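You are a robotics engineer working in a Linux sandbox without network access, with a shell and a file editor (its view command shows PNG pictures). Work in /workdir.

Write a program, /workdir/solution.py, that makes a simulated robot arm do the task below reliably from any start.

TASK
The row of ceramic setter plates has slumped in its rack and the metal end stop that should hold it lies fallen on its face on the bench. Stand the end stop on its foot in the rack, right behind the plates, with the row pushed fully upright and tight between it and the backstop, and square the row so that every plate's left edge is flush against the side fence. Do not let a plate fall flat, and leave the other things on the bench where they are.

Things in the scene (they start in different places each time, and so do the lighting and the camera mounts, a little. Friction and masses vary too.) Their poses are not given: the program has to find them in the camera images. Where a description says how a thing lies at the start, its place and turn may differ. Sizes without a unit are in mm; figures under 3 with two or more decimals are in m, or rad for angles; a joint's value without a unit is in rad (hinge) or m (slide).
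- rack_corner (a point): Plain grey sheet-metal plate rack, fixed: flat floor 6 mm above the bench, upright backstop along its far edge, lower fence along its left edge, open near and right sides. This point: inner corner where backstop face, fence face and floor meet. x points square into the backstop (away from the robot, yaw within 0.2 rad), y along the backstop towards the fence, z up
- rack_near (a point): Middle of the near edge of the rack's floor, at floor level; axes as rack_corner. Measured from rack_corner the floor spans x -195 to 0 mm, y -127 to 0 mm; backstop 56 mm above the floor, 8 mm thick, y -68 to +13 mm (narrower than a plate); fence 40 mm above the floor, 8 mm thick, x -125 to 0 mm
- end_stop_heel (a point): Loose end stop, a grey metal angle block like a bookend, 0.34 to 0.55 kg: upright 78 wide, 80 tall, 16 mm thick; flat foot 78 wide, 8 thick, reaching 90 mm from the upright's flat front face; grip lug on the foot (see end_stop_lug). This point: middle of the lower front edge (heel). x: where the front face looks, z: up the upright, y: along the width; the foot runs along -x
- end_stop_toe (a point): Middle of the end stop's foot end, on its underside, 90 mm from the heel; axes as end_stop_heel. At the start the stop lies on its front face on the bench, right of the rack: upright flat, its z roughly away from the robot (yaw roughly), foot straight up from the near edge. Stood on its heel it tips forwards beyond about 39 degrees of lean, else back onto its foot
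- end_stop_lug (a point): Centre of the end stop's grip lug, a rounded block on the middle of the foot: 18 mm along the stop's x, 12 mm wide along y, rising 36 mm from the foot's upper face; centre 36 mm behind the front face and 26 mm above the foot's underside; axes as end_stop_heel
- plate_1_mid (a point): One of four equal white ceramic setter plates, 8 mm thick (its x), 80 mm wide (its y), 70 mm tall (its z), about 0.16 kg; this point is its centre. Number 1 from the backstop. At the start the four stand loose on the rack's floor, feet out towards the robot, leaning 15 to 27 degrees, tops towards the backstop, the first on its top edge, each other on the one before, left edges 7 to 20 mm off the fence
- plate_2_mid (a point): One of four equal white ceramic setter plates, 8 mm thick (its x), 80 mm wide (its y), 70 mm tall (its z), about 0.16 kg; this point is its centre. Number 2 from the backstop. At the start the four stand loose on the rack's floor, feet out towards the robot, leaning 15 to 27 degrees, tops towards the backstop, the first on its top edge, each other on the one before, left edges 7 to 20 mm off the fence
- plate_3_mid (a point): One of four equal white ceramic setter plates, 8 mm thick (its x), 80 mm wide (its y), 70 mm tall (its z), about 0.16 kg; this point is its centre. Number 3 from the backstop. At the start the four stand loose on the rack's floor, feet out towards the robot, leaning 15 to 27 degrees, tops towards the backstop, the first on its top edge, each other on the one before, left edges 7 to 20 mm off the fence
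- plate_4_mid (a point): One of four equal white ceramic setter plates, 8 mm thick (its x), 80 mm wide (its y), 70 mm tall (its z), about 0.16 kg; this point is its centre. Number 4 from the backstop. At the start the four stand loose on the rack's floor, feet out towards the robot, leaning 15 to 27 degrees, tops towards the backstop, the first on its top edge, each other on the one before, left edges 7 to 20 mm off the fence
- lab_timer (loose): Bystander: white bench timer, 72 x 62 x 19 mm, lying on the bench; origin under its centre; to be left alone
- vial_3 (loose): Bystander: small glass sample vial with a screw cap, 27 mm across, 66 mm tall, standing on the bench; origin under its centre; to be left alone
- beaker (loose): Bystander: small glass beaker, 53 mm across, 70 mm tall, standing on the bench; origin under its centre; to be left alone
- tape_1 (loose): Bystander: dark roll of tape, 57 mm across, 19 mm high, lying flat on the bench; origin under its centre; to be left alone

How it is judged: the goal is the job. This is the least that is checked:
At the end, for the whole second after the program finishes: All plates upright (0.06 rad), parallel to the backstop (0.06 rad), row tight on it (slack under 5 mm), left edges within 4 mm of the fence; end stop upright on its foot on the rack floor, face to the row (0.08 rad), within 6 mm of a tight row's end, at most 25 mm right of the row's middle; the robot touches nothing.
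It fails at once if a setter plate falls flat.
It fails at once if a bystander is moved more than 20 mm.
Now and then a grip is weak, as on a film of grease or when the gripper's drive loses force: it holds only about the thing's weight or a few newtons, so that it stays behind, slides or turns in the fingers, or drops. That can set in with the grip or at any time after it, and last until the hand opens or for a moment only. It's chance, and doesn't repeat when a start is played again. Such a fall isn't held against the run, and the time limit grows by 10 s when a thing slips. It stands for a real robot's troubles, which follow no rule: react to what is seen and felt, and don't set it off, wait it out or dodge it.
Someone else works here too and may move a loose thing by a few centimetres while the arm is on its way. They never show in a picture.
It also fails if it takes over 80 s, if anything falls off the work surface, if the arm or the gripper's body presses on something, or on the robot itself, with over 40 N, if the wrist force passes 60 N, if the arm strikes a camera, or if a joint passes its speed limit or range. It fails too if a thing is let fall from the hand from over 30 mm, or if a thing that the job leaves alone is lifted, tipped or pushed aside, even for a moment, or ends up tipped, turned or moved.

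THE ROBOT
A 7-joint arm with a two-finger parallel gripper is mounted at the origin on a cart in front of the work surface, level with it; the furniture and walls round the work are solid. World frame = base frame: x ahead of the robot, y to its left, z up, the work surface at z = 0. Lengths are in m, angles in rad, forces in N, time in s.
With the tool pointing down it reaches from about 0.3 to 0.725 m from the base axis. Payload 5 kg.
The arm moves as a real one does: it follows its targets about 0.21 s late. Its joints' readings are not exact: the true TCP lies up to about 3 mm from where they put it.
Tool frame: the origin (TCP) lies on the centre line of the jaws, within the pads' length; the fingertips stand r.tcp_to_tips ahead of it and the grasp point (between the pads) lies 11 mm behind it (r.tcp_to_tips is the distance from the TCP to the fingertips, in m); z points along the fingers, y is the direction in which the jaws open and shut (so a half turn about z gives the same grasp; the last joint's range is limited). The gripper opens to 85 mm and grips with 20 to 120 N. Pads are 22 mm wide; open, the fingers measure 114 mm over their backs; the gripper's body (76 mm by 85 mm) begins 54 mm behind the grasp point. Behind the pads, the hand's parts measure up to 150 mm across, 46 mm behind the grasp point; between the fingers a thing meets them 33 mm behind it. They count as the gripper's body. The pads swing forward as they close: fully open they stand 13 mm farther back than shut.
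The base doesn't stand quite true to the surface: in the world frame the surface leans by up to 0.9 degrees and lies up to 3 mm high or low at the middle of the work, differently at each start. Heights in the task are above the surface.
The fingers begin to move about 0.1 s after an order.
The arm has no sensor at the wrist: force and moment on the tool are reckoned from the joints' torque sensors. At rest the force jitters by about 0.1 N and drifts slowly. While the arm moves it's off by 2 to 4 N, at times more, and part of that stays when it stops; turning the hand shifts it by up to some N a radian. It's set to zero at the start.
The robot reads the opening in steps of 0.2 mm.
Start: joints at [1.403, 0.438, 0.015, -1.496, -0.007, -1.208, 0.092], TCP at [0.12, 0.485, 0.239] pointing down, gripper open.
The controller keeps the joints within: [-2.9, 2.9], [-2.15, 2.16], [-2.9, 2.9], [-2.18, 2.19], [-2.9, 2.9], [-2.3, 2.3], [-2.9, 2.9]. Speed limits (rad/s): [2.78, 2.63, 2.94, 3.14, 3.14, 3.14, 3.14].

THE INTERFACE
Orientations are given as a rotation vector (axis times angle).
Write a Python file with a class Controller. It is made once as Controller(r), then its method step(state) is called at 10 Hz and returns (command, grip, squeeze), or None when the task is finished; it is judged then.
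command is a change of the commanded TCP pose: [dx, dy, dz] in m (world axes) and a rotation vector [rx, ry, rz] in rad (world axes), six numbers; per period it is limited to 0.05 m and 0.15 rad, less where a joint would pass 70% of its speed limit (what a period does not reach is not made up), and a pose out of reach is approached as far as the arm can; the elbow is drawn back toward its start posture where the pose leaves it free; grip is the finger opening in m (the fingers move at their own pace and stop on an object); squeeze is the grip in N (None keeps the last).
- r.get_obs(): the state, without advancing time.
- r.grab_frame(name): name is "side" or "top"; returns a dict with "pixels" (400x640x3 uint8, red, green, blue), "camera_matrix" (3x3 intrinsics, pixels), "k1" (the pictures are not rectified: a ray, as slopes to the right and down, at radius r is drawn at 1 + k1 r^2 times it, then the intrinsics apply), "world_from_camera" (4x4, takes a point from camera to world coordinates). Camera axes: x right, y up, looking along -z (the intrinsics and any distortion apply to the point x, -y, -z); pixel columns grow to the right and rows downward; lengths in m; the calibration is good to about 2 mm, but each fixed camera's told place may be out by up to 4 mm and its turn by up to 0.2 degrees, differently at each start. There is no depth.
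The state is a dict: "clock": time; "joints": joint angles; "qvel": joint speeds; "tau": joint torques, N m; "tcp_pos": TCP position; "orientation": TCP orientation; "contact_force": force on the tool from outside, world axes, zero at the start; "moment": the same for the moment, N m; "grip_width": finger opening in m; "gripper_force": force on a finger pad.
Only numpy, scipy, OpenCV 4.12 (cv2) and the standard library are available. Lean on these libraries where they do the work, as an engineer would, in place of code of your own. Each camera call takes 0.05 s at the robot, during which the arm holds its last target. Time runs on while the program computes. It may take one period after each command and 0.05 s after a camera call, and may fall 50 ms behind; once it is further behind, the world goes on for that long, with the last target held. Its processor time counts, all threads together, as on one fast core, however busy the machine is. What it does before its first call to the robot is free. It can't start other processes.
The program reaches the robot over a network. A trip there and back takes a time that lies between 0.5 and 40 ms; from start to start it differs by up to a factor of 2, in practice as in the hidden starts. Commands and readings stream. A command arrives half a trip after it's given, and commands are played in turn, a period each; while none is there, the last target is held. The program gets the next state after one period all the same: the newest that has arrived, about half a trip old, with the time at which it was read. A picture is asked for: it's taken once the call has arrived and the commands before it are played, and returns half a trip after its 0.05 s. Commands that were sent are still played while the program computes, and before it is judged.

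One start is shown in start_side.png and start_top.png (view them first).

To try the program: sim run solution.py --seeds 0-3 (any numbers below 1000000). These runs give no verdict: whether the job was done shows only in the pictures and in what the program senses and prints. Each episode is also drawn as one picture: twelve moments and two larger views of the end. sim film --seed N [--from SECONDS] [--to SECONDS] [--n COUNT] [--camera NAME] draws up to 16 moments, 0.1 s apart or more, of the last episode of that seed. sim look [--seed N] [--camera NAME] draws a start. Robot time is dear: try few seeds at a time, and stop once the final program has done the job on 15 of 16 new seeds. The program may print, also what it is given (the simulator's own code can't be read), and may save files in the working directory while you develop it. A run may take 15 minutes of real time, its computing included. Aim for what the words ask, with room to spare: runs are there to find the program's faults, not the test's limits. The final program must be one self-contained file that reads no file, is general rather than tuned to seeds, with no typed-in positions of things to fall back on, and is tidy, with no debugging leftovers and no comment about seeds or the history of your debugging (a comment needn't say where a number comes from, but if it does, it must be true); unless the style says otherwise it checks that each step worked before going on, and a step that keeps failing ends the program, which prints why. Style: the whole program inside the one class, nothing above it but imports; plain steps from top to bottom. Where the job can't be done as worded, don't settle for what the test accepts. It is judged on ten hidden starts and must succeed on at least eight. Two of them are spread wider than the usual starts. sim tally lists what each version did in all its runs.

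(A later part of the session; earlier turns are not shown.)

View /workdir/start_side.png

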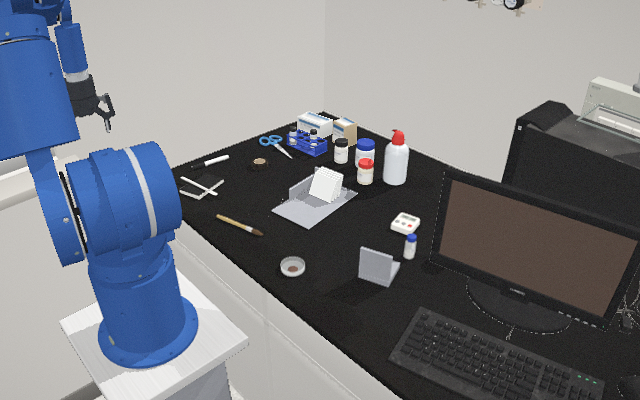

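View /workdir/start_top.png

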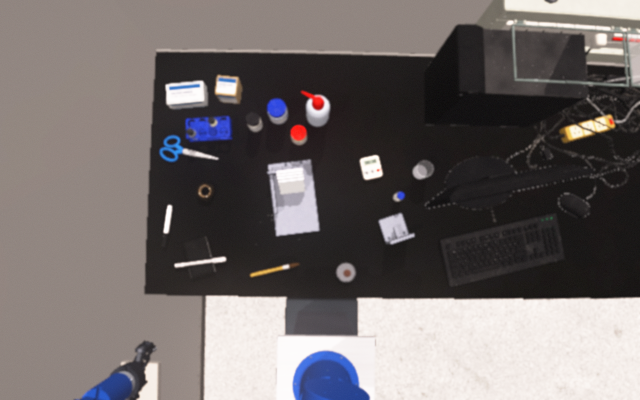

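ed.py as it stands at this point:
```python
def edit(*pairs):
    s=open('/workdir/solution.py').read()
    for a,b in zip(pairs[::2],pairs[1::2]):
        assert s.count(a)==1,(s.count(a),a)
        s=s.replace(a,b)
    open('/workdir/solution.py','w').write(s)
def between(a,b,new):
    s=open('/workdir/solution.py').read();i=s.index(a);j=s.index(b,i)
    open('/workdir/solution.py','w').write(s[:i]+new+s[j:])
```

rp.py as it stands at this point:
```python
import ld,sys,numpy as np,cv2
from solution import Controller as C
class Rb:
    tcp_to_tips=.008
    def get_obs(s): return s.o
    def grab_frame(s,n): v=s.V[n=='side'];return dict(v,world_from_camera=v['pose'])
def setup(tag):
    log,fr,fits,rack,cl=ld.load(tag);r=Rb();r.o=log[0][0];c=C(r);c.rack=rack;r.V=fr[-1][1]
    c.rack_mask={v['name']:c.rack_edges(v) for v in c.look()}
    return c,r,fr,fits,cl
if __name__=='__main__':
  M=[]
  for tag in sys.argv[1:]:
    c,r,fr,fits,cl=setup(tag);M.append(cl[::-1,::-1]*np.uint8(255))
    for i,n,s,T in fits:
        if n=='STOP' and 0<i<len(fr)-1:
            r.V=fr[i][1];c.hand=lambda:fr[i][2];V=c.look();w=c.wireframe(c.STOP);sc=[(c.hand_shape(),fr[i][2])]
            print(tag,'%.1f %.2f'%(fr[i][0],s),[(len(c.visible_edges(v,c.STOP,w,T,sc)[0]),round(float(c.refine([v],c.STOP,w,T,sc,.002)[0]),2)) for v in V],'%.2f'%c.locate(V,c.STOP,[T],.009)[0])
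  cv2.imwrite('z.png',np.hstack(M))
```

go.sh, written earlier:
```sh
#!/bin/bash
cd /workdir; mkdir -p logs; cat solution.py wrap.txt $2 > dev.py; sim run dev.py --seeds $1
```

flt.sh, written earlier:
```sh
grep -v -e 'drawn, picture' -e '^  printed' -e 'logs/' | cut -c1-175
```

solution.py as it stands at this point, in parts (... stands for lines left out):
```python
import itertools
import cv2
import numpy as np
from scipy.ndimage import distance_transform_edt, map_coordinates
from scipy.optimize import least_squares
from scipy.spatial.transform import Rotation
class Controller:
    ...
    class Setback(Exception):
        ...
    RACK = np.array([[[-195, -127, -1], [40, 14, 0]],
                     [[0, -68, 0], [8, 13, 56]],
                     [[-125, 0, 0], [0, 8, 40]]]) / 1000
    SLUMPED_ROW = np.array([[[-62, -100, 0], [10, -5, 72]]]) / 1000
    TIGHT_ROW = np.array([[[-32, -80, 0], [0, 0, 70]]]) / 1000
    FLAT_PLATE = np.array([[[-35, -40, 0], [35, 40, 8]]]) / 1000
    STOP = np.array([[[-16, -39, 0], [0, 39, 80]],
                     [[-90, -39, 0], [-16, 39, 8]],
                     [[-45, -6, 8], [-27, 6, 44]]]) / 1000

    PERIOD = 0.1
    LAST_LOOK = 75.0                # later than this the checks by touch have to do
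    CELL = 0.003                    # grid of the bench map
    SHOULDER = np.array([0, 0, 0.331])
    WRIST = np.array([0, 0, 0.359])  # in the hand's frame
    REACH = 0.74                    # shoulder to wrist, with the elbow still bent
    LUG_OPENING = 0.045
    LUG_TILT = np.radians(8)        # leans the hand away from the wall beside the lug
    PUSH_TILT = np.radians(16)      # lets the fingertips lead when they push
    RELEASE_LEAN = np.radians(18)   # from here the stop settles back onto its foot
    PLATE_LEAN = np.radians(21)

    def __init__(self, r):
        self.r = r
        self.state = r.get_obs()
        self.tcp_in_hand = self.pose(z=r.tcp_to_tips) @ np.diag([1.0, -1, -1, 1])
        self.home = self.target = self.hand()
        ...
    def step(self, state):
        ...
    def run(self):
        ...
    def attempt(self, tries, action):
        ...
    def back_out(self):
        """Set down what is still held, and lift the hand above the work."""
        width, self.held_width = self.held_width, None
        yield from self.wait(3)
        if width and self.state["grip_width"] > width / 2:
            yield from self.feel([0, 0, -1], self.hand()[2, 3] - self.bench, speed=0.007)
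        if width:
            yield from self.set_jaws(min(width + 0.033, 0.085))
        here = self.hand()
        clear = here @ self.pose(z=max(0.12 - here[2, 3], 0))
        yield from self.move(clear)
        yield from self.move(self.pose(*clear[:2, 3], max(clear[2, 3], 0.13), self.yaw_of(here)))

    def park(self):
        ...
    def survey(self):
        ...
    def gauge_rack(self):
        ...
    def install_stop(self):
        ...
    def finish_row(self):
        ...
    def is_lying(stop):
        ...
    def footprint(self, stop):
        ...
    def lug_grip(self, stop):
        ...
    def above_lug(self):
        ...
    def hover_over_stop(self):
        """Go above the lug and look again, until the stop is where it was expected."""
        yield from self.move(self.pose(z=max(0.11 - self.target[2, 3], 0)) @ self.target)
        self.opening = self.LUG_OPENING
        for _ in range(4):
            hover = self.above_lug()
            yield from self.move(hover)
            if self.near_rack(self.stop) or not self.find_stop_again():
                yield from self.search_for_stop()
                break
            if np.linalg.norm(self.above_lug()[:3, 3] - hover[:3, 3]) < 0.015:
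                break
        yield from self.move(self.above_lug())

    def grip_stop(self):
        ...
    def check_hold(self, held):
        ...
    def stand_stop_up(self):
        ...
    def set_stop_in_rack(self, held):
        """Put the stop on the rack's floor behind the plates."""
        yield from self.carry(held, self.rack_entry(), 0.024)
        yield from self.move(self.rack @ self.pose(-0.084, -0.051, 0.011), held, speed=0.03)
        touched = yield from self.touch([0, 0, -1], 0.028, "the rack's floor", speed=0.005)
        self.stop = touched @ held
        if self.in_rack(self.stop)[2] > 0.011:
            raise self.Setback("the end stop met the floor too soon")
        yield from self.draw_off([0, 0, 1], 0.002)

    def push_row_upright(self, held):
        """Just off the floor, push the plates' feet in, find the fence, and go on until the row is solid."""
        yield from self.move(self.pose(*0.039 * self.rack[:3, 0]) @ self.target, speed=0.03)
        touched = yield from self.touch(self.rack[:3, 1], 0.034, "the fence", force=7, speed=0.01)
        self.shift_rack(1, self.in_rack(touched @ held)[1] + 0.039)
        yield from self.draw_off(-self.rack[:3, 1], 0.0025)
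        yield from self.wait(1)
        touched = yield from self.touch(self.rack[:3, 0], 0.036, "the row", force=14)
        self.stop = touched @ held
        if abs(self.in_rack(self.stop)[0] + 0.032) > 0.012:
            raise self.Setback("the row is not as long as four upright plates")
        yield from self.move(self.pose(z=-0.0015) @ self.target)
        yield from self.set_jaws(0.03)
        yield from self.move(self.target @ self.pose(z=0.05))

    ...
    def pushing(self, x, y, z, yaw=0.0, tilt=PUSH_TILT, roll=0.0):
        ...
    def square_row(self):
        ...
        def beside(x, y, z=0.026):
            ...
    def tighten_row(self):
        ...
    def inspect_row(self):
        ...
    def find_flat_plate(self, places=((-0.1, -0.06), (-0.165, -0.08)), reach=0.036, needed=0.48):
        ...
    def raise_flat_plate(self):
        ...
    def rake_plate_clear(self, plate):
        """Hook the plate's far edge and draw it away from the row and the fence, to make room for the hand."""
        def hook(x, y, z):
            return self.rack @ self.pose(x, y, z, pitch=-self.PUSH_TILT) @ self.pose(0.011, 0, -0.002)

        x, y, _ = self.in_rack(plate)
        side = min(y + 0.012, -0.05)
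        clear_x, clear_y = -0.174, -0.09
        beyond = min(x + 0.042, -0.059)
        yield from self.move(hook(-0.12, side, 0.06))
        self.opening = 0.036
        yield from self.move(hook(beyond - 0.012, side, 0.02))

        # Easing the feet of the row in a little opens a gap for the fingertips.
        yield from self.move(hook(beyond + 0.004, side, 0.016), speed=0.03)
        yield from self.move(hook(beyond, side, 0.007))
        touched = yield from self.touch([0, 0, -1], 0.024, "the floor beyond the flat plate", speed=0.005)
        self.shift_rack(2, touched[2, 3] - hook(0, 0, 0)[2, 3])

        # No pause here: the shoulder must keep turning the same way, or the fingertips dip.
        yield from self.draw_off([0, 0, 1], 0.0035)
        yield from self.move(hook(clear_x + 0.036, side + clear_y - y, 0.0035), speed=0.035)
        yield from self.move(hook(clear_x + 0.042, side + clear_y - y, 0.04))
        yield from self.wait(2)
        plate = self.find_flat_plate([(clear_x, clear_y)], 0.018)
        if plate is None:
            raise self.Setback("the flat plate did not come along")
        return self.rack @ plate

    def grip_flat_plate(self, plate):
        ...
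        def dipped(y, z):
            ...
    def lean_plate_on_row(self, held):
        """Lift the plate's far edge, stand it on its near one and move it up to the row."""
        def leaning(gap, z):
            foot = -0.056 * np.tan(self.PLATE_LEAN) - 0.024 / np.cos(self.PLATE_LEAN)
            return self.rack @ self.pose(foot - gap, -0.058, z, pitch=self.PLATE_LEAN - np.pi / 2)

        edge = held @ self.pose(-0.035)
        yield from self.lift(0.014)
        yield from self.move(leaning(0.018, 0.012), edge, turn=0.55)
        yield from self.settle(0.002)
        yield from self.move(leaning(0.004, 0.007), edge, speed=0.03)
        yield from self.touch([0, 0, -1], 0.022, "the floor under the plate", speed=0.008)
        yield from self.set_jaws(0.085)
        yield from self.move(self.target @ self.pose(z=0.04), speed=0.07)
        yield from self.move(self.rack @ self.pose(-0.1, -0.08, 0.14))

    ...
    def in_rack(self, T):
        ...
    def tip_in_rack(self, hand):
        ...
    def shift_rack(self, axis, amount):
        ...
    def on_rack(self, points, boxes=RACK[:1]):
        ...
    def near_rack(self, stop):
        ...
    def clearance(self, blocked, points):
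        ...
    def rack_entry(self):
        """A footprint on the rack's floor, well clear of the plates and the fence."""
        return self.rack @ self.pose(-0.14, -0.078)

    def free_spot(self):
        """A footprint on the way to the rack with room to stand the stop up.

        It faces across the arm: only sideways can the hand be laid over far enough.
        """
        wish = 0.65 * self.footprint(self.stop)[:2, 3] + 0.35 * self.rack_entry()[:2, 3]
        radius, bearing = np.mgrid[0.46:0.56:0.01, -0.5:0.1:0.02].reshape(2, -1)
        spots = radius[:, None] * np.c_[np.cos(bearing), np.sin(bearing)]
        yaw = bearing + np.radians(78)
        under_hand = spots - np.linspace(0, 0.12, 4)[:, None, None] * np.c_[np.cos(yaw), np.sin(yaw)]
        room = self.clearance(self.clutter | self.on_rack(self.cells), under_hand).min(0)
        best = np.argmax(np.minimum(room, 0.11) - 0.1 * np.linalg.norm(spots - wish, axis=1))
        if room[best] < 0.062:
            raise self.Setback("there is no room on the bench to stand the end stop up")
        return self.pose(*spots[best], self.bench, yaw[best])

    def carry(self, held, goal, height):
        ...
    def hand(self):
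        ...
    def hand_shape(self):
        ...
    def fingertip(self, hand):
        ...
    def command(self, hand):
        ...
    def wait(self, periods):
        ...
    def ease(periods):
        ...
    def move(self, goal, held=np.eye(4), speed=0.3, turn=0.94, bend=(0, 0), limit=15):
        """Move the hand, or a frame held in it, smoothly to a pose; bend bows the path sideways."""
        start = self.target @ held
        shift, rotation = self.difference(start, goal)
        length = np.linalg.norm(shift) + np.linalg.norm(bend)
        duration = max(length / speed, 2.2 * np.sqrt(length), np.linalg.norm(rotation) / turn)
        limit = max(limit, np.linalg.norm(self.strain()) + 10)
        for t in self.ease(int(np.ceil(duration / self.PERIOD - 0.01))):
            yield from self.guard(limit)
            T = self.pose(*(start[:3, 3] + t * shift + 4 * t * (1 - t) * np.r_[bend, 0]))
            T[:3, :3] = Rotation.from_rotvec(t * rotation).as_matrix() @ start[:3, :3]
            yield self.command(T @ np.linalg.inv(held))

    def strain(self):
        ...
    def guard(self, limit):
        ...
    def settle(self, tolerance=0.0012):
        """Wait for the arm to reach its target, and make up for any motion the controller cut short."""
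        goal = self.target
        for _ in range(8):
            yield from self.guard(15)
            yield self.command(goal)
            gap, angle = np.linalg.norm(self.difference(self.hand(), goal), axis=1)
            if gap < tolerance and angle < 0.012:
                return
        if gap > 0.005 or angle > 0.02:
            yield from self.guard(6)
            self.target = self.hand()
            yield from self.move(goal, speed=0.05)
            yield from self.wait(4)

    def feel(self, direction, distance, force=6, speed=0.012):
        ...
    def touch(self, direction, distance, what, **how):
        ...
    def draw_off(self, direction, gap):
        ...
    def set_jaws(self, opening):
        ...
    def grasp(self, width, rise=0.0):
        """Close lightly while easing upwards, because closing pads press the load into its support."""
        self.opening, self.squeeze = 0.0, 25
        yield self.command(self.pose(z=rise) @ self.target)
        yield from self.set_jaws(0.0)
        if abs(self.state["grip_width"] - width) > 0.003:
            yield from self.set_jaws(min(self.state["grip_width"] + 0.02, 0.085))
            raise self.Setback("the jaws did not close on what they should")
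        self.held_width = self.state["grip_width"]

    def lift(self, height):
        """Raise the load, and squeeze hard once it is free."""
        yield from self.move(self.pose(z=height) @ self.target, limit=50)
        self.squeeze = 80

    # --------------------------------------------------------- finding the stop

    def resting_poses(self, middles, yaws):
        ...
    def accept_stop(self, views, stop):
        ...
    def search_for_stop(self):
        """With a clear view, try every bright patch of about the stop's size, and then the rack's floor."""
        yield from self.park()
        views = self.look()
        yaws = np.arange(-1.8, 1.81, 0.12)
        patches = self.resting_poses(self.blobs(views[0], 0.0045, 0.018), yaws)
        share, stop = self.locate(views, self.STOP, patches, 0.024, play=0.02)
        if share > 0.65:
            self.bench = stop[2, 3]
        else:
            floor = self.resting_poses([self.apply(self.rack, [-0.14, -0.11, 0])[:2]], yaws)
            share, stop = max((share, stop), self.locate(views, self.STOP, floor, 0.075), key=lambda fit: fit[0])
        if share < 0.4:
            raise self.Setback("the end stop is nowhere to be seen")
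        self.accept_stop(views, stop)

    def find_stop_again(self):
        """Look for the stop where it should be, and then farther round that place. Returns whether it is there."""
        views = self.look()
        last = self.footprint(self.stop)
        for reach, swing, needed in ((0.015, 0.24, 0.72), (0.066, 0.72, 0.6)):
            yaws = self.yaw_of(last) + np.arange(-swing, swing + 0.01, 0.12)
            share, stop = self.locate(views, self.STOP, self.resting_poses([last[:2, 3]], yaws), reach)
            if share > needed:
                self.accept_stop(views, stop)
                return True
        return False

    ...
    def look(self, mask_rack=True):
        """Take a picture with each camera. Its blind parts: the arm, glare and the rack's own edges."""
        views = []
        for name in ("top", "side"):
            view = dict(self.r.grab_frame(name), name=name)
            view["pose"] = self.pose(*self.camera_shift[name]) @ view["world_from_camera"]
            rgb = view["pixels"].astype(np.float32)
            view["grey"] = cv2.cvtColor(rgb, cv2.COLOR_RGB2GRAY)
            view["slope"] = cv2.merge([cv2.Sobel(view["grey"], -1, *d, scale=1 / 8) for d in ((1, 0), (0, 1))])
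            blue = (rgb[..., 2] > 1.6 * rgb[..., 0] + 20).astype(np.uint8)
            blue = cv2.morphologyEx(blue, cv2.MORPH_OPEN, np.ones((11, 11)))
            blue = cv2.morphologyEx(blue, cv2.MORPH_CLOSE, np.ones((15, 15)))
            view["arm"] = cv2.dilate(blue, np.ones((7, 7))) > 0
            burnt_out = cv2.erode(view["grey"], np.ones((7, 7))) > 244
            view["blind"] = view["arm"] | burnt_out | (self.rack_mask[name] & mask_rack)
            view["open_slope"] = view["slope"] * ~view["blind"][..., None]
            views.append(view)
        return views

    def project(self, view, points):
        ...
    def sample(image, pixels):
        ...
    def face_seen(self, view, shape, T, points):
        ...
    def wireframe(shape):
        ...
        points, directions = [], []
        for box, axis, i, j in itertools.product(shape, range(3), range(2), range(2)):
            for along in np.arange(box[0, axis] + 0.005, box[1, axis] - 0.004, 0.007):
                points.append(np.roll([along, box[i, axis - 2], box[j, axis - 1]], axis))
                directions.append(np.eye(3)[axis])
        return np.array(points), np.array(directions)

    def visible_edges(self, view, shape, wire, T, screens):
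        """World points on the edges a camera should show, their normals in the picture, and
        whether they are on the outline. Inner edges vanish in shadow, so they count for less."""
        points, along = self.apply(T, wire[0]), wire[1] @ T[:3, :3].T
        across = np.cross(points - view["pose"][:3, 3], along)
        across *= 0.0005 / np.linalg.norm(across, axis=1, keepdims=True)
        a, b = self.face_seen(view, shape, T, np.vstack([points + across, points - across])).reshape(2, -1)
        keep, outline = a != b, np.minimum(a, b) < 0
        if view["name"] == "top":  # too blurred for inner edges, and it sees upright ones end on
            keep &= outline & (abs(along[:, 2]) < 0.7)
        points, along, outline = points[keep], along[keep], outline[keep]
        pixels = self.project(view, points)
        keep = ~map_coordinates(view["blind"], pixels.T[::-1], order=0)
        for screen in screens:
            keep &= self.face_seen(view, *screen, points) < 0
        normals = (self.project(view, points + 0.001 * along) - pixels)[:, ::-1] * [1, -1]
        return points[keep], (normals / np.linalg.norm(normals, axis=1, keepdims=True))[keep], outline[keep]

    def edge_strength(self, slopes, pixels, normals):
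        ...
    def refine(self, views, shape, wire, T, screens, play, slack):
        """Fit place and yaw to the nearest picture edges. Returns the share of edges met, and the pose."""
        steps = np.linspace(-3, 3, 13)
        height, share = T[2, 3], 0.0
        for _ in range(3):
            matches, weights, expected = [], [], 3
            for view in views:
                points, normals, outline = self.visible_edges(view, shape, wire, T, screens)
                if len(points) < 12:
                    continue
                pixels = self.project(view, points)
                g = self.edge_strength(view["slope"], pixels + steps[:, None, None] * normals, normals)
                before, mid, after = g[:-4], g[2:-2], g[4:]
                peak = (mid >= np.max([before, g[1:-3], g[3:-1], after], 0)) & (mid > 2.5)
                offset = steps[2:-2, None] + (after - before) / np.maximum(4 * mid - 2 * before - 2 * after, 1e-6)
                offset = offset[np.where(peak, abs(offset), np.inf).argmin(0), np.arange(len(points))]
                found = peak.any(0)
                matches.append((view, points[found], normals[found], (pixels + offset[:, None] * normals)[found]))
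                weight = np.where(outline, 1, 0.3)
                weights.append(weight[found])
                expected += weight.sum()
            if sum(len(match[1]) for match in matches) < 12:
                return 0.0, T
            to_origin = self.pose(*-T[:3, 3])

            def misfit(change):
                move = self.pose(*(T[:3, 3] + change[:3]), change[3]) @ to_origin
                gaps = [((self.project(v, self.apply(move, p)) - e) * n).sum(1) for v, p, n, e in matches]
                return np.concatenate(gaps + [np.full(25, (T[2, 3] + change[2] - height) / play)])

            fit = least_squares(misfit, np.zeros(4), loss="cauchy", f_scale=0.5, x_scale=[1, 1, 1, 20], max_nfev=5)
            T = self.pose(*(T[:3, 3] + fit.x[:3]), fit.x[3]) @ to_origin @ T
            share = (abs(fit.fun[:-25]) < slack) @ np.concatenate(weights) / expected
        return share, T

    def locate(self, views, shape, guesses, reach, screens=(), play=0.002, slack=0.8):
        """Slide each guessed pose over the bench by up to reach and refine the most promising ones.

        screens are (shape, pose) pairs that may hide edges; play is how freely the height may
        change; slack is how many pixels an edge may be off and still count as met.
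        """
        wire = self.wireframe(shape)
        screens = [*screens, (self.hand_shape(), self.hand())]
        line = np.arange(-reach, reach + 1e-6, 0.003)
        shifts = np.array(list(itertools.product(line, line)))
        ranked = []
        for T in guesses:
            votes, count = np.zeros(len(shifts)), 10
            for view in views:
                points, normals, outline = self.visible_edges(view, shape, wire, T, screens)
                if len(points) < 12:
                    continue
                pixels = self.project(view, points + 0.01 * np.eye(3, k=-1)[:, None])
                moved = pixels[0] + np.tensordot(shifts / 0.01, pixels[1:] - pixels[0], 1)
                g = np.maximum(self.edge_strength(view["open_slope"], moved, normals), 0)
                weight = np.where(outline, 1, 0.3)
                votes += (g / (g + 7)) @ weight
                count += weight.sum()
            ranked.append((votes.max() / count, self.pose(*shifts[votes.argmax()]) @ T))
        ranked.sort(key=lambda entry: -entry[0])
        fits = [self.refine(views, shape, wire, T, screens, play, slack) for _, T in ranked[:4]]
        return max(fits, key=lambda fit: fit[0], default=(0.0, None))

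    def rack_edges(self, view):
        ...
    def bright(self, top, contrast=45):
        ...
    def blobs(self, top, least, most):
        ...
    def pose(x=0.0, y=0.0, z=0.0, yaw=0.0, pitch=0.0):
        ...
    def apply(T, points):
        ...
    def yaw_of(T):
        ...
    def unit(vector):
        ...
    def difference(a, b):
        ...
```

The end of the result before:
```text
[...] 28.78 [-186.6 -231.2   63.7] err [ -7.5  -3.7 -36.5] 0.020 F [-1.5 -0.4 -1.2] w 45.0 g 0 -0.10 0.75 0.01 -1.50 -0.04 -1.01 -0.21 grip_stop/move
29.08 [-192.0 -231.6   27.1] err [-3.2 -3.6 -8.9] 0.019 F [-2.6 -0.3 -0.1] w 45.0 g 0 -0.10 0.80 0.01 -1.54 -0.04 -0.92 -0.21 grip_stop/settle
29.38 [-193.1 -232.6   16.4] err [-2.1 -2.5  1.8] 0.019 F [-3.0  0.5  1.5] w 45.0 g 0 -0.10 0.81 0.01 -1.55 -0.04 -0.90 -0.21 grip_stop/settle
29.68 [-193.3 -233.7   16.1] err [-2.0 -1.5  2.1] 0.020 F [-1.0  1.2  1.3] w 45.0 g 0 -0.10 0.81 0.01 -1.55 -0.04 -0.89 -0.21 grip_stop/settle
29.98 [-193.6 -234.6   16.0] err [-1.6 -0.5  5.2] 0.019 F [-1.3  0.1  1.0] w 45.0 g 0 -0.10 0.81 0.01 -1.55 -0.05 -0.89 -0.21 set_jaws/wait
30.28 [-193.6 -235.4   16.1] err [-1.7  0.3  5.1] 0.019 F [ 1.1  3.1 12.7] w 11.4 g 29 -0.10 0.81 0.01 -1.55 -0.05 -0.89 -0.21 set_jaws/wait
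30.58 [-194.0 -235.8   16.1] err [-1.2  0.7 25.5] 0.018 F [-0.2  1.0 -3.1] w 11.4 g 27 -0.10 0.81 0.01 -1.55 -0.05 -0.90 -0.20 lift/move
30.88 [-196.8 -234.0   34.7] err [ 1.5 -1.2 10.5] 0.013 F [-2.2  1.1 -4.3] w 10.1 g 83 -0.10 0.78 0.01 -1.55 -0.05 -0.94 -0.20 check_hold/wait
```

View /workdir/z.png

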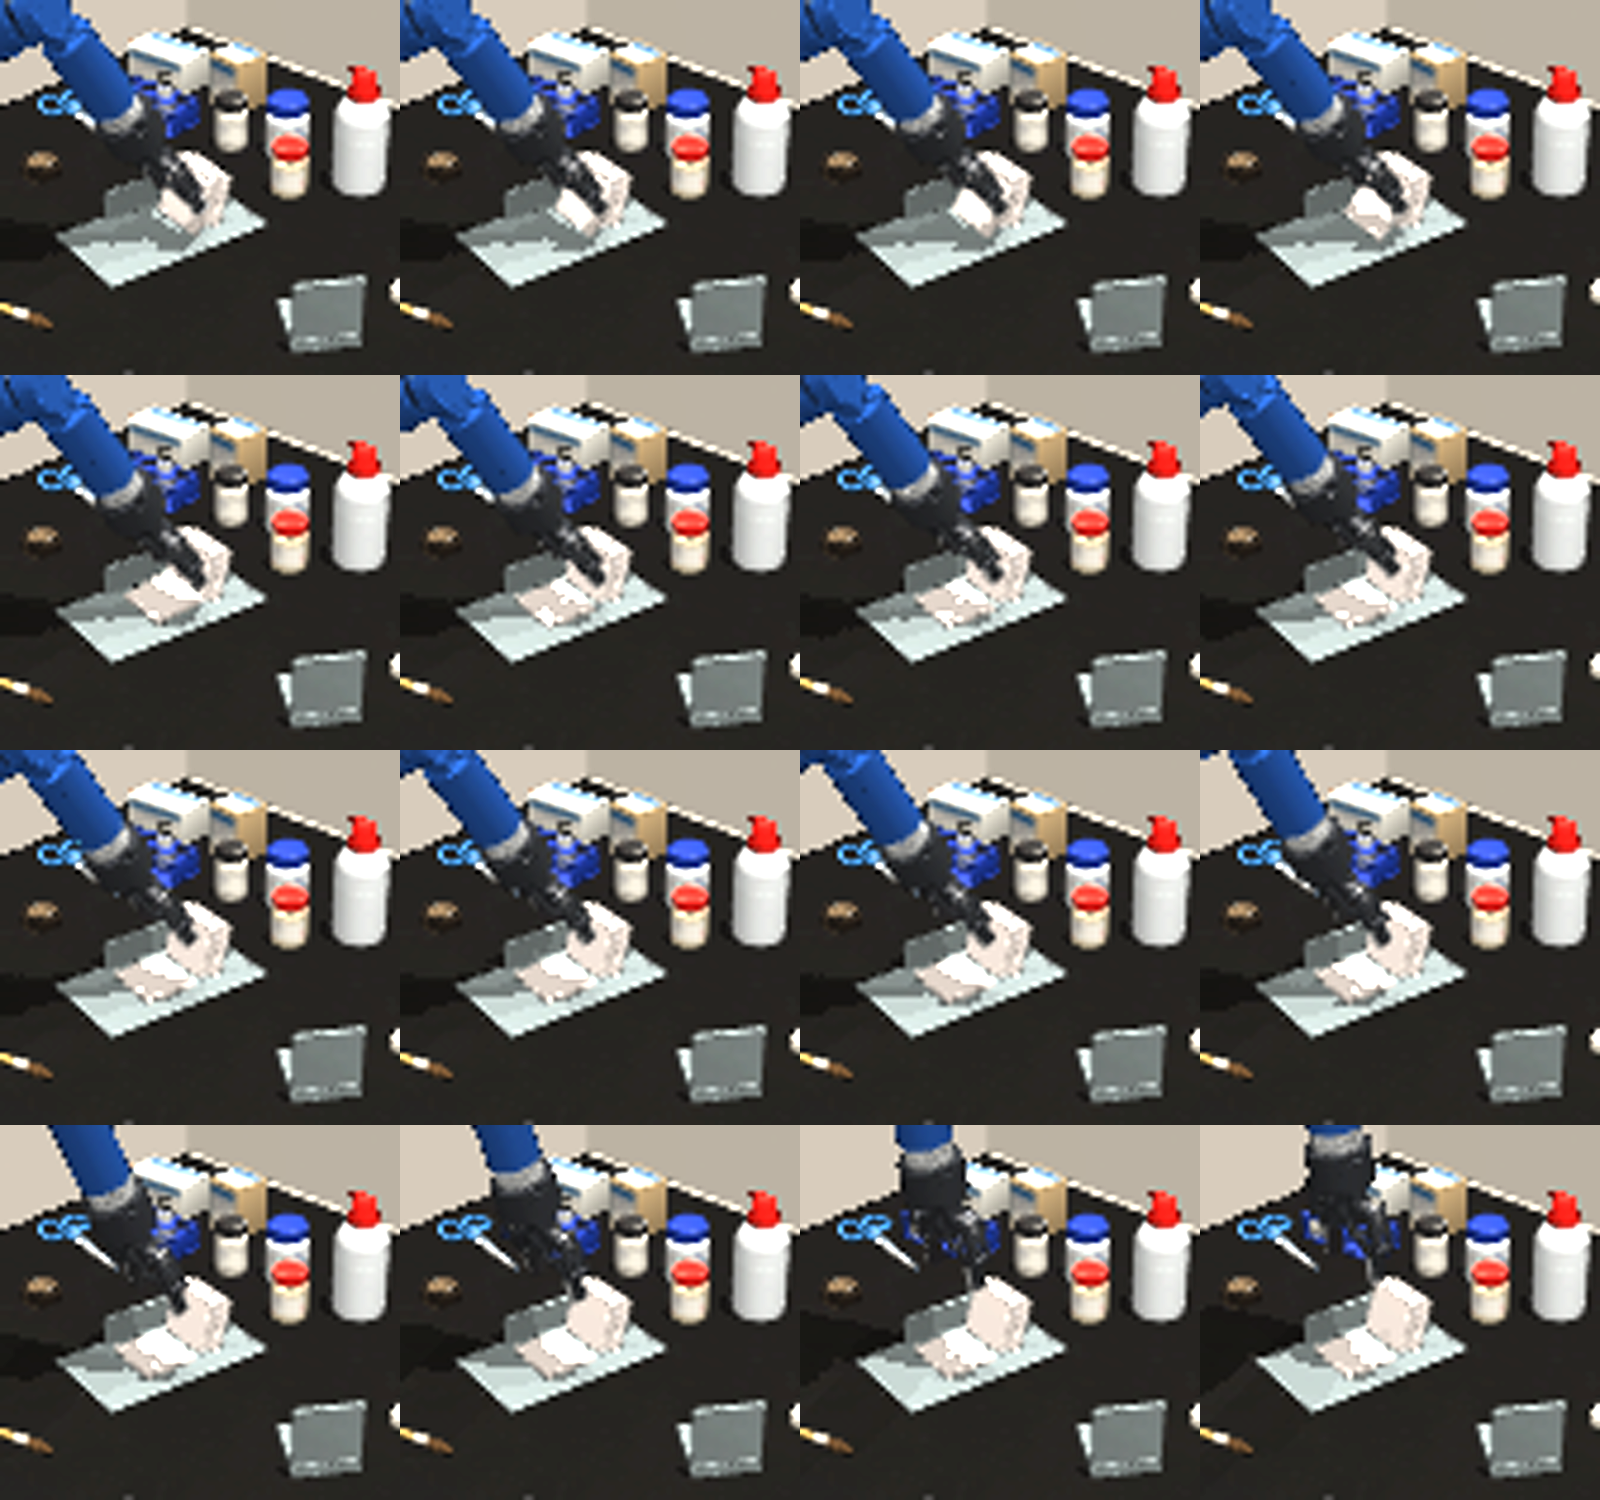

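```bash
cd /workdir; python3 - <<'E'
from ed import *
edit("np.radians(21)","np.radians(14)     # steep enough not to slide on a slippery floor",
"leaning(0.018, 0.012)","leaning(0.016, 0.013)","leaning(0.004, 0.007), edge, speed=0.03","leaning(0.001, 0.008), edge, speed=0.025",
'under the plate", speed=0.008','under the plate", force=5, speed=0.007',
"self.lift(0.014)","self.lift(0.014, squeeze=60)",
'''    def lift(self, height):
        """Raise the load, and squeeze hard once it is free."""''','''    def lift(self, height, squeeze=LIGHT_GRIP):
        """Raise the load; a harder squeeze sets in only once it is free."""''',"self.squeeze = 80","self.squeeze = squeeze",
"= 0.0, 25","= 0.0, self.LIGHT_GRIP","0.085, 30","0.085, self.LIGHT_GRIP",
"    LUG_OPENING =","    LIGHT_GRIP = 20                 # the lug slides in it before the wrist is overloaded\n    LUG_OPENING =",
'''        duration = max(length / speed, 2.2 * np.sqrt(length), np.linalg.norm(rotation) / turn)''','''        swing = np.linalg.norm(self.apply(goal @ np.linalg.inv(held), self.WRIST) - self.apply(self.target, self.WRIST))
        duration = max(length / speed, 2.2 * np.sqrt(length), np.linalg.norm(rotation) / turn, swing / 0.3)''',
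"self.rack @ self.pose(-0.1, -0.08, 0.14))","self.pushing(-0.1, -0.08, 0.13), turn=0.6)",
"gap > 0.005 or angle > 0.02","gap > 0.004 or angle > 0.012",
'''        radius, bearing = np.mgrid[0.46:0.56:0.01, -0.5:0.1:0.02]''','''        radius, bearing = np.mgrid[0.46:0.545:0.01, -0.5:0.01:0.02]''',
"        yaw = bearing + np.radians(78)\n","        yaw = bearing + np.arccos((radius ** 2 + 0.29 ** 2 - 0.44 ** 2) / (2 * 0.29 * radius))\n",
"It faces across the arm: only sideways can the hand be laid over far enough.","The hand is laid over with its wrist 0.29 m behind the footprint. The yaw puts the wrist 0.44 m\n        from the base: within the elbow's range, and well short of the back of the bench.",
"0.65 * self.footprint(self.stop)[:2, 3] + 0.35 *","0.8 * self.footprint(self.stop)[:2, 3] + 0.2 *",
"self.draw_off([0, 0, 1], 0.002)\n\n","self.draw_off([0, 0, 1], 0.0035)\n        self.held_width = None  # it is as good as set down\n\n",
"@ self.target, speed=0.03)\n        touched","@ self.target, speed=0.03, limit=30)\n        touched",
'''        yield from self.carry(held, self.rack_entry(), 0.024)
''','''        if self.on_rack(self.footprint(self.stop)[:3, 3]):
            yield from self.lift(0.014)
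        else:
            yield from self.carry(held, self.rack_entry(), 0.022)
        self.stop = self.rack @ self.pose(-0.084, -0.051)
''',"self.move(self.rack @ self.pose(-0.084, -0.051, 0.011), held, speed=0.03)","self.move(self.pose(z=0.01) @ self.stop, held, speed=0.025, turn=0.5)",
'''        width, self.held_width = self.held_width, None
''','''        width, self.held_width, self.squeeze = self.held_width, None, self.LIGHT_GRIP
''',"- self.bench, speed=0.007)","- self.bench, speed=0.006)",
'''        if width:
            yield from self.set_jaws(min(width + 0.033, 0.085))''','''        if self.opening == 0:
            yield from self.set_jaws(min(self.state["grip_width"] + 0.03, 0.085))''',
'''            yield from self.set_jaws(min(self.state["grip_width"] + 0.02, 0.085))
''',"",
'''            hover = self.above_lug()
            yield from self.move(hover)
''','''            hover = self.above_lug()
            if not self.near_rack(self.stop):
                yield from self.move(hover)
''',
'''        keep, outline = a != b, np.minimum(a, b) < 0
''','''        unseen = [-1]
        if shape is self.STOP and self.on_rack(self.footprint(T)[:3, 3]):
            unseen.append(abs(T[2, :3]).argmax())  # its level faces look like the rack's floor
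        keep, outline = a != b, np.isin(a, unseen) != np.isin(b, unseen)
''')
between("        yaws = np.arange(-1.8","        self.accept_stop(views, stop)\n\n    def find_stop_again",'''        patches = [middle for middle in self.blobs(views[0], 0.0045, 0.018)
                   if self.stop is None or self.clearance(self.clutter, middle[None])[0] > 0]
        guesses = self.resting_poses(patches, np.arange(-1.8, 1.81, 0.12))
        share, stop = self.locate(views, self.STOP, guesses, 0.024, play=0.02)
        if share > 0.56:
            self.bench = stop[2, 3]
        elif self.stop is not None:
            share, stop = self.look_around_stop(views, 0.09, 0.96)
        if share < 0.5:
            raise self.Setback("the end stop is nowhere to be seen")
''')
between("        last = self.footprint(self.stop)\n","            if share > needed:",'''        for reach, swing, needed in ((0.015, 0.24, 0.68), (0.066, 0.72, 0.6)):
            share, stop = self.look_around_stop(views, reach, swing)
''')
edit("    def find_stop_again",'''    def look_around_stop(self, views, reach, swing):
        """Search round the stop's last known place and yaw."""
        last = self.footprint(self.stop)
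        yaws = self.yaw_of(last) + np.arange(-swing, swing + 0.01, 0.12)
        return self.locate(views, self.STOP, self.resting_poses([last[:2, 3]], yaws), reach)

    def find_stop_again''',"and then the rack's floor.","and then its last known place.","ranked[:4]","ranked[:6]")
import rp,numpy as np,time
np.set_printoptions(precision=1,suppress=True)
for tag in '0.46574 0.49648 0.49973 0.46146 0.46324 0.46381 0.47453'.split():
    c,r,fr,fits,cl=rp.setup(tag);c.clutter=cl;c.bench=c.rack[2,3]-.006;c.forces=[np.zeros(3)];c.stop=c.rack@c.pose(-.07,-.08,0,.2)
    V=c.look();t=time.process_time();s,T=c.look_around_stop(V,.09,.96);t=time.process_time()-t
    G=[g for g in c.resting_poses([c.footprint(c.stop)[:2,3]],np.arange(-.8,1.2,.12)) if c.is_lying(g)]
    print(tag,'%.2f'%s,c.in_rack(T)*1e3,c.is_lying(T),'%.2f'%(c.yaw_of(T)-c.yaw_of(c.rack)),'t %.1f'%t,'best lying %.2f'%c.locate(V,c.STOP,G,.09)[0])
E
```

```text
0.46574 0.80 [-48.6 -45.5  -0. ] False -0.01 t 0.9 best lying 0.36
0.49648 0.93 [-31.7 -40.4  -0. ] False -0.00 t 0.9 best lying 0.28
0.49973 0.92 [-32.9 -40.    0. ] False -0.00 t 0.9 best lying 0.52
0.46146 0.93 [-29.8 -39.9  -0. ] False 0.01 t 1.0 best lying 0.26
0.46324 0.82 [-30.5 -39.2  -0.1] False 0.00 t 1.1 best lying 0.26
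0.46381 0.33 [-110.2  -52.3   -0. ] False -0.03 t 1.1 best lying 0.53
0.47453 0.93 [-31.  -39.1   0. ] False 0.00 t 1.1 best lying 0.36
```

```bash
cd /workdir; python3 - <<'E'
from ed import *
edit('            view["open_slope"] = view["slope"] * ~view["blind"][..., None]\n','',
'view["blind"] = view["arm"] | burnt_out | (self.rack_mask[name] & mask_rack)','view["blind"] = np.float32(view["arm"] | burnt_out | (self.rack_mask[name] & mask_rack))',
'keep = ~map_coordinates(view["blind"], pixels.T[::-1], order=0)','keep = map_coordinates(view[hidden], pixels.T[::-1], order=0) == 0',
'def visible_edges(self, view, shape, wire, T, screens):','def visible_edges(self, view, shape, wire, T, screens, hidden="blind"):',
'''T, screens)
                if len(points) < 12:
                    continue
                pixels = self.project(view, points + 0.01''','''T, screens, hidden="arm")
                if len(points) < 12:
                    continue
                pixels = self.project(view, points + 0.01''','view["open_slope"]','view["slope"]',
'''                weight = np.where(outline, 1, 0.3)
                votes += (g / (g + 7)) @ weight
                count += weight.sum()
            ranked.append((votes.max() / count, self.pose(*shifts[votes.argmax()]) @ T))''','''                weight = np.where(outline, 1, 0.3) * (1 - self.sample(view["blind"], moved))
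                votes += (weight * g / (g + 7)).sum(1)
                count += weight.sum(1)
            votes /= count
            ranked.append((votes.max(), self.pose(*shifts[votes.argmax()]) @ T))''',
"np.zeros(len(shifts)), 10","np.zeros(len(shifts)), np.full(len(shifts), 15.0)",
'''        if share < 0.5:
            raise self.Setback("the end stop is nowhere''','''        if share < 0.56:
            raise self.Setback("the end stop is nowhere''')
import rp,numpy as np,time
np.set_printoptions(precision=1,suppress=True)
for tag in '0.46574 0.49648 0.49973 0.46146 0.46324 0.46381 0.47453'.split():
    c,r,fr,fits,cl=rp.setup(tag);c.clutter=cl;c.bench=c.rack[2,3]-.006;c.forces=[np.zeros(3)];c.stop=c.rack@c.pose(-.07,-.08,0,.2)
    V=c.look();t=time.process_time();s,T=c.look_around_stop(V,.09,.96);t=time.process_time()-t
    print(tag,'%.2f'%s,c.in_rack(T)*1e3,c.is_lying(T),'%.2f'%(c.yaw_of(T)-c.yaw_of(c.rack)),'t %.1f'%t)
E
python3 tp.py | cut -c1-80;  ./go.sh 15 | sh flt.sh; ./go.sh 5-6 drop.txt | sh flt.sh
```

```text
0.46574 0.80 [-48.6 -45.4  -0. ] False -0.01 t 2.8
0.49648 0.93 [-31.4 -40.1  -0. ] False 0.00 t 2.6
0.49973 0.92 [-32.8 -40.    0. ] False -0.01 t 2.6
0.46146 0.93 [-29.8 -39.9  -0. ] False 0.01 t 2.7
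0.46324 0.83 [-30.5 -39.1  -0.1] False 0.01 t 2.8
0.46381 0.91 [-29.7 -38.   -0.1] False -0.00 t 2.6
0.47453 0.93 [-31.  -39.3   0. ] False 0.00 t 2.7
d/s0.pkl [0.98, 0.93, 0.93, 0.16] False bench -0.0006 [False, False]
d/s1.pkl [0.98, 0.95, 0.92, 0.06] False bench 0.0011 [False, False]
d/s2.pkl [0.95, 0.83, 0.96, 0.26] False bench -0.0030 [False, False]
d/s3.pkl [0.99, 0.93, 0.84, 0.21] False bench -0.0005 [False, False]
d/s4.pkl [0.99, 0.95, 0.93, 0.17] False bench 0.0015 [False, False]
d/s5.pkl [0.96, 0.88, 0.95, 0.12] False bench -0.0039 [False, False]
d/s6.pkl [0.98, 0.95, 0.81, 0.25] False bench 0.0019 [False, False]
d/s7.pkl [0.99, 0.91, 0.89, 0.88] True bench -0.0031 [False, False]
d/s8.pkl [0.99, 0.96, 0.87, 0.04] False bench 0.0024 [False, False]
d/s9.pkl [0.99, 0.95, 0.94, 0.33] False bench 0.0020 [False, False]
d/s10.pkl [0.99, 0.93, 0.94, 0.24] False bench 0.0011 [False, False]
d/s11.pkl [0.98, 0.94, 0.88, 0.34] False bench 0.0025 [False, False]
d/s12.pkl [0.99, 0.93, 0.8, 0.28] False bench 0.0006 [False, False]
d/s13.pkl [0.99, 0.95, 0.93, 0.07] False bench 0.0007 [False, False]
d/s14.pkl [0.88, 0.92, 0.91, 0.05] False bench 0.0004 [False, False]
d/s15.pkl [0.98, 0.95, 0.83, 0.84] True bench -0.0036 [False, False]
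d/s20.pkl [0.93, 0.83, 0.7, 0.05] False bench 0.0046 [False, False]
d/s24.pkl [0.95, 0.94, 0.81, 0.09] False bench -0.0002 [False, False]
d/s26.pkl [0.99, 0.93, 0.93, 0.62] True bench 0.0006 [False, False]
d/s32.pkl [0.77, 0.92, 0.8, 0.85] True bench -0.0013 [False, False]
d/s38.pkl [0.96, 0.89, 0.92, 0.34] False bench 0.0009 [False, False]
d/s41.pkl [0.97, 0.94, 0.94, 0.0] False bench 0.0070 [False, False]
d/s43.pkl [0.84, 0.96, 0.97, 0.82] True bench 0.0018 [False, False]
d/s44.pkl [0.99, 0.92, 0.86, 0.34] False bench 0.0014 [False, False]
d/s49.pkl [0.95, 0.89, 0.93, 0.67] True bench -0.0031 [False, False]
d/s56.pkl [0.98, 0.94, 0.95, 0.35] False bench 0.0029 [False, False]
d/s59.pkl [0.98, 0.9, 0.89, 0.69] True bench 0.0060 [False, False]
seed 15: ran (71.65 s, 0.95 s of it while the program computed)
  peaks (forces smoothed over 0.04 s; joint_speed as a share of its limit): {'wrist_N': 30.07, 'joint_speed': 0.64}
      0.1   see STOP 0.84 [ 568.6 -152.2   -3.6] yaw 0.90 lying rack [ -62.1 -361.2   -9.6] 1.086
      0.1   see FLAT_PLATE 0.84 [582.8 155.4   5.9] yaw -0.17  rack [-104.5  -56.2   -0.1] 0.009
      6.1 feel [ 1.  -0.2  0. ] after 12.8 tip [-124.2    4.    28. ] F [ 0.3  0.1  1.4  3.9  8.5 11.5]
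      6.1 shift x 0.8
     11.6 feel [ 0  0 -1] after 9.7 tip [-41.3 -50.    3.2] F [ 0.7  0.7  0.7  0.1  8.4 14. ]
     11.6 shift z -2.7
     15.1   see FLAT_PLATE 0.83 [511.2 139.8   3.3] yaw -0.20  rack [-172.9  -84.7   -0. ] -0.013
     21.1 feel [ 0  0 -1] None tip [-164.8  -76.9    1.5] F [-0.1  0.6 -0.2  0.6 -0.9 -0.6]
     27.0 feel [ 0  0 -1] after 7.2 tip [-23.6 -58.   32.5] F [ 0.4  1.2  1.4  3.  15.5 25.1]
     28.6   see FLAT_PLATE 0.42 [605.3 162.7   3.3] yaw -0.02  rack [-84.5 -44.9   0. ] 0.160
     30.1   see STOP 0.78 [ 567.5 -153.3   -6.1] yaw 0.92 lying rack [ -63.8 -362.6   -9.4] 1.101
     33.0   see STOP 0.92 [ 567.1 -152.2   21.5] yaw 0.93 lying rack [ -64.4 -361.6   18.2] 1.112
     36.8 feel [ 0  0 -1] after 5.0 tip [ -90.2 -273.6   41.6] F [ 2.1  1.2  0.   4.2 10.1 14.8]
     39.6   see STOP 0.89 [569.9 -44.7  -6.3] yaw 0.78  rack [ -81.3 -255.4   -9.6] 0.966
     42.5   see STOP 0.90 [567.7 -43.3  25.5] yaw 0.77  rack [ -83.8 -254.3   22.2] 0.959
     48.0 feel [ 0  0 -1] after 9.5 tip [-111.1  -51.    21. ] F [ 0.   1.8  4.1  5.2 13.2 17.7]
     51.5 feel [0.2 1.  0. ] after 12.9 tip [-72.1 -38.1  24.5] F [-0.7  0.4  0.7  3.8  6.9  9.6]
     51.5 shift y 0.9
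     54.1 feel [ 1.  -0.2  0. ] after 15.7 tip [-56.4 -41.5  24.5] F [-0.9 -0.5  6.7 11.4 17.1 21.5]
     59.1 feel [0.2 1.  0. ] after 6.4 tip [-25.  -77.6  26. ] F [ 0.7  0.2  2.3  7.9 12.3 16.3]
     62.0 feel [0.2 1.  0. ] after 6.3 tip [ -7.  -77.7  26. ] F [-0.1 -0.3  4.9  8.7 13.8 18.2]
     67.2 feel [ 1.  -0.2  0. ] after 5.1 tip [-47.9 -40.   27. ] F [ 0.9  0.5  3.7  7.4 11.8 15.1]
     70.2   see STOP 0.87 [657.9 159.4   3.1] yaw -0.20  rack [-32.2 -39.5  -0.2] -0.017
     70.2   see TIGHT_ROW 0.67 [700.5 195.1   3.2] yaw -0.22  rack [ 3.1  3.4 -0.1] -0.036
    Done: the row is upright, tight and square, with the end stop behind it.
    maxF 30 at 27.0 raise_flat_plate/lean_plate_on_row/set_jaws/wait
    0.45672 q4 -1.97..-0.66 q6 -1.86..0.02 q7 -2.53..0.90
1 run
seed 5: ran (60.29 s, 1.81 s of it while the program computed)
  peaks (forces smoothed over 0.04 s; joint_speed as a share of its limit): {'wrist_N': 33.26, 'joint_speed': 0.65}
      0.1   see STOP 0.94 [ 424.9 -153.6   -3.9] yaw -0.36 lying rack [-199.3 -454.2   -9.9] -0.264
      0.1   see FLAT_PLATE 0.12 [578.3 247.6   6. ] yaw -0.01  rack [-83.7 -40.4   0. ] 0.080
      6.2 feel [ 1.  -0.1  0. ] after 13.2 tip [-123.8    4.    28. ] F [-0.3 -1.   2.9  7.4 11.4 16.4]
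      6.2 shift x 1.2
      9.2   see STOP 0.91 [ 426.2 -154.1   -3.9] yaw -0.36 lying rack [-199.2 -454.5   -9.9] -0.271
     11.9   see STOP 0.93 [ 424.1 -157.4   23. ] yaw -0.38 lying rack [-200.9 -458.    17. ] -0.286
     16.4 feel [ 0  0 -1] after 5.0 tip [-111.2 -388.1   41.4] F [-0.1 -0.4 -0.2  2.9 10.2 15.2]
     19.2   see STOP 0.82 [529.4 -86.   -3.9] yaw 0.78  rack [-102.8 -377.2   -9.9] 0.877
     22.1   see STOP 0.81 [529.6 -87.6  28.7] yaw 0.80  rack [-102.4 -378.7   22.7] 0.893
     23.9 DROP [-141.1 -127.9   45.1]
    24.5 s, install_stop: the load slipped from the fingers.
     27.9   see STOP 0.75 [572.6 189.3   6. ] yaw 0.08  rack [-85.2 -99.    0. ] 0.178
     37.0 feel [ 0  0 -1] after 8.4 tip [-111.1  -51.    22.2] F [ 0.2 -0.7 -0.3  0.3 22.8 20.1]
     40.8 feel [0.1 1.  0. ] after 14.3 tip [-72.1 -36.7  25.7] F [ 0.  -0.   3.1  5.9  8.8 11.8]
     40.8 shift y 2.3
     43.1 feel [ 1.  -0.1  0. ] after 13.2 tip [-58.9 -41.5  25.7] F [ 0.7  0.7  3.7  8.2 13.2 17.6]
     48.1 feel [0.1 1.  0. ] after 6.6 tip [-25.  -77.4  26. ] F [-0.9 -0.4  1.   7.7 12.8 17.6]
     51.0 feel [0.1 1.  0. ] after 6.7 tip [ -7.  -77.3  26. ] F [-1.2 -0.  -0.7  7.6 13.5 16.9]
     56.1 feel [ 1.  -0.1  0. ] after 4.9 tip [-48.1 -40.   27. ] F [ 0.2  0.2  2.9  6.2  9.8 12.1]
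     58.9   see STOP 0.82 [632.7 246.4   6. ] yaw -0.11  rack [-30.7 -38.9  -0. ] -0.013
     58.9   see TIGHT_ROW 0.84 [671.7 284.4   6. ] yaw -0.12  rack [4.6 2.5 0. ] -0.030
    Done: the row is upright, tight and square, with the end stop behind it.
    maxF 34 at 11.1 install_stop/stand_stop_up/carry/lift/move
    0.45843 q4 -2.01..-1.35 q6 -1.21..-0.47 q7 -2.49..0.86
seed 6: ran (62.23 s, 1.55 s of it while the program computed)
  peaks (forces smoothed over 0.04 s; joint_speed as a share of its limit): {'wrist_N': 36.22, 'joint_speed': 0.63}
      0.1   see STOP 0.82 [ 358.5 -284.7    1.9] yaw 0.09 lying rack [-251.  -378.9   -4.1] 0.141
      0.1   see FLAT_PLATE 0.25 [549.8  44.    6. ] yaw 0.03  rack [-77.  -40.8   0. ] 0.080
      5.9 feel [ 1.  -0.1  0. ] after 11.5 tip [-125.5    4.    28. ] F [ 0.4  0.5 -1.2  0.2  5.4  9.3]
      5.9 shift x -0.5
      8.6   see STOP 0.89 [ 357.8 -284.2    1.8] yaw 0.09 lying rack [-251.3 -378.5   -4.2] 0.141
     11.4   see STOP 0.89 [ 357.  -286.8   28.7] yaw 0.08 lying rack [-252.  -381.1   22.7] 0.136
     16.1 feel [ 0  0 -1] after 8.3 tip [-114.5 -210.4   43.8] F [ 0.3 -0.  -0.9  2.3  8.1 13.6]
     18.9   see STOP 0.89 [ 512.4 -114.4    1.9] yaw 0.75  rack [-105.5 -201.    -4.1] 0.802
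     21.8   see STOP 0.89 [ 513.5 -114.8   28.4] yaw 0.76  rack [-104.5 -201.2   22.4] 0.807
     23.2 DROP [-129.9  -89.5   45.9]
    23.9 s, install_stop: the hand met something on its way.
     26.3 feel [ 0  0 -1] after 8.3 tip [-118.4  -73.1   39.7] F [ 0.1  0.2 -0.2  0.3 19.3 31.4]
     29.9   see STOP 0.88 [543.5  14.6   5.7] yaw 0.05  rack [-81.1 -70.5  -0.3] 0.100
     38.2 feel [ 0  0 -1] after 9.0 tip [-111.1  -51.    21.5] F [ 0.  -0.5  0.1  5.4 16.8 14.9]
     42.1 feel [0.1 1.  0. ] after 16.8 tip [-72.1 -34.2  25. ] F [ 0.2 -0.2 -1.4 -0.6  7.7 11. ]
     42.1 shift y 4.8
     44.6 feel [ 1.  -0.1  0. ] after 15.2 tip [-56.9 -41.5  25. ] F [ 0.2 -0.   4.   9.5 14.2 17.7]
     49.6 feel [0.1 1.  0. ] after 6.0 tip [-25. -78.  26.] F [ 0.   1.8  4.1  7.5 12.1 15.2]
     52.5 feel [0.1 1.  0. ] after 6.0 tip [ -7. -78.  26.] F [-0.3 -0.   7.1  8.1 13.4 16.7]
     57.7 feel [ 1.  -0.1  0. ] after 5.2 tip [-47.8 -40.   27. ] F [ 0.9  1.   2.5  5.3  8.6 10.1]
     60.8   see STOP 0.79 [595.1  47.8   6. ] yaw -0.07  rack [-31.3 -39.5  -0. ] -0.017
     60.8   see TIGHT_ROW 0.75 [632.2  87.4   6. ] yaw -0.08  rack [ 3.7  2.  -0. ] -0.032
    Done: the row is upright, tight and square, with the end stop behind it.
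    maxF 37 at 23.8 install_stop/set_stop_in_rack/move/guard
    0.48186 q4 -1.98..-1.41 q6 -1.21..-0.25 q7 -2.54..0.25
2 run
```

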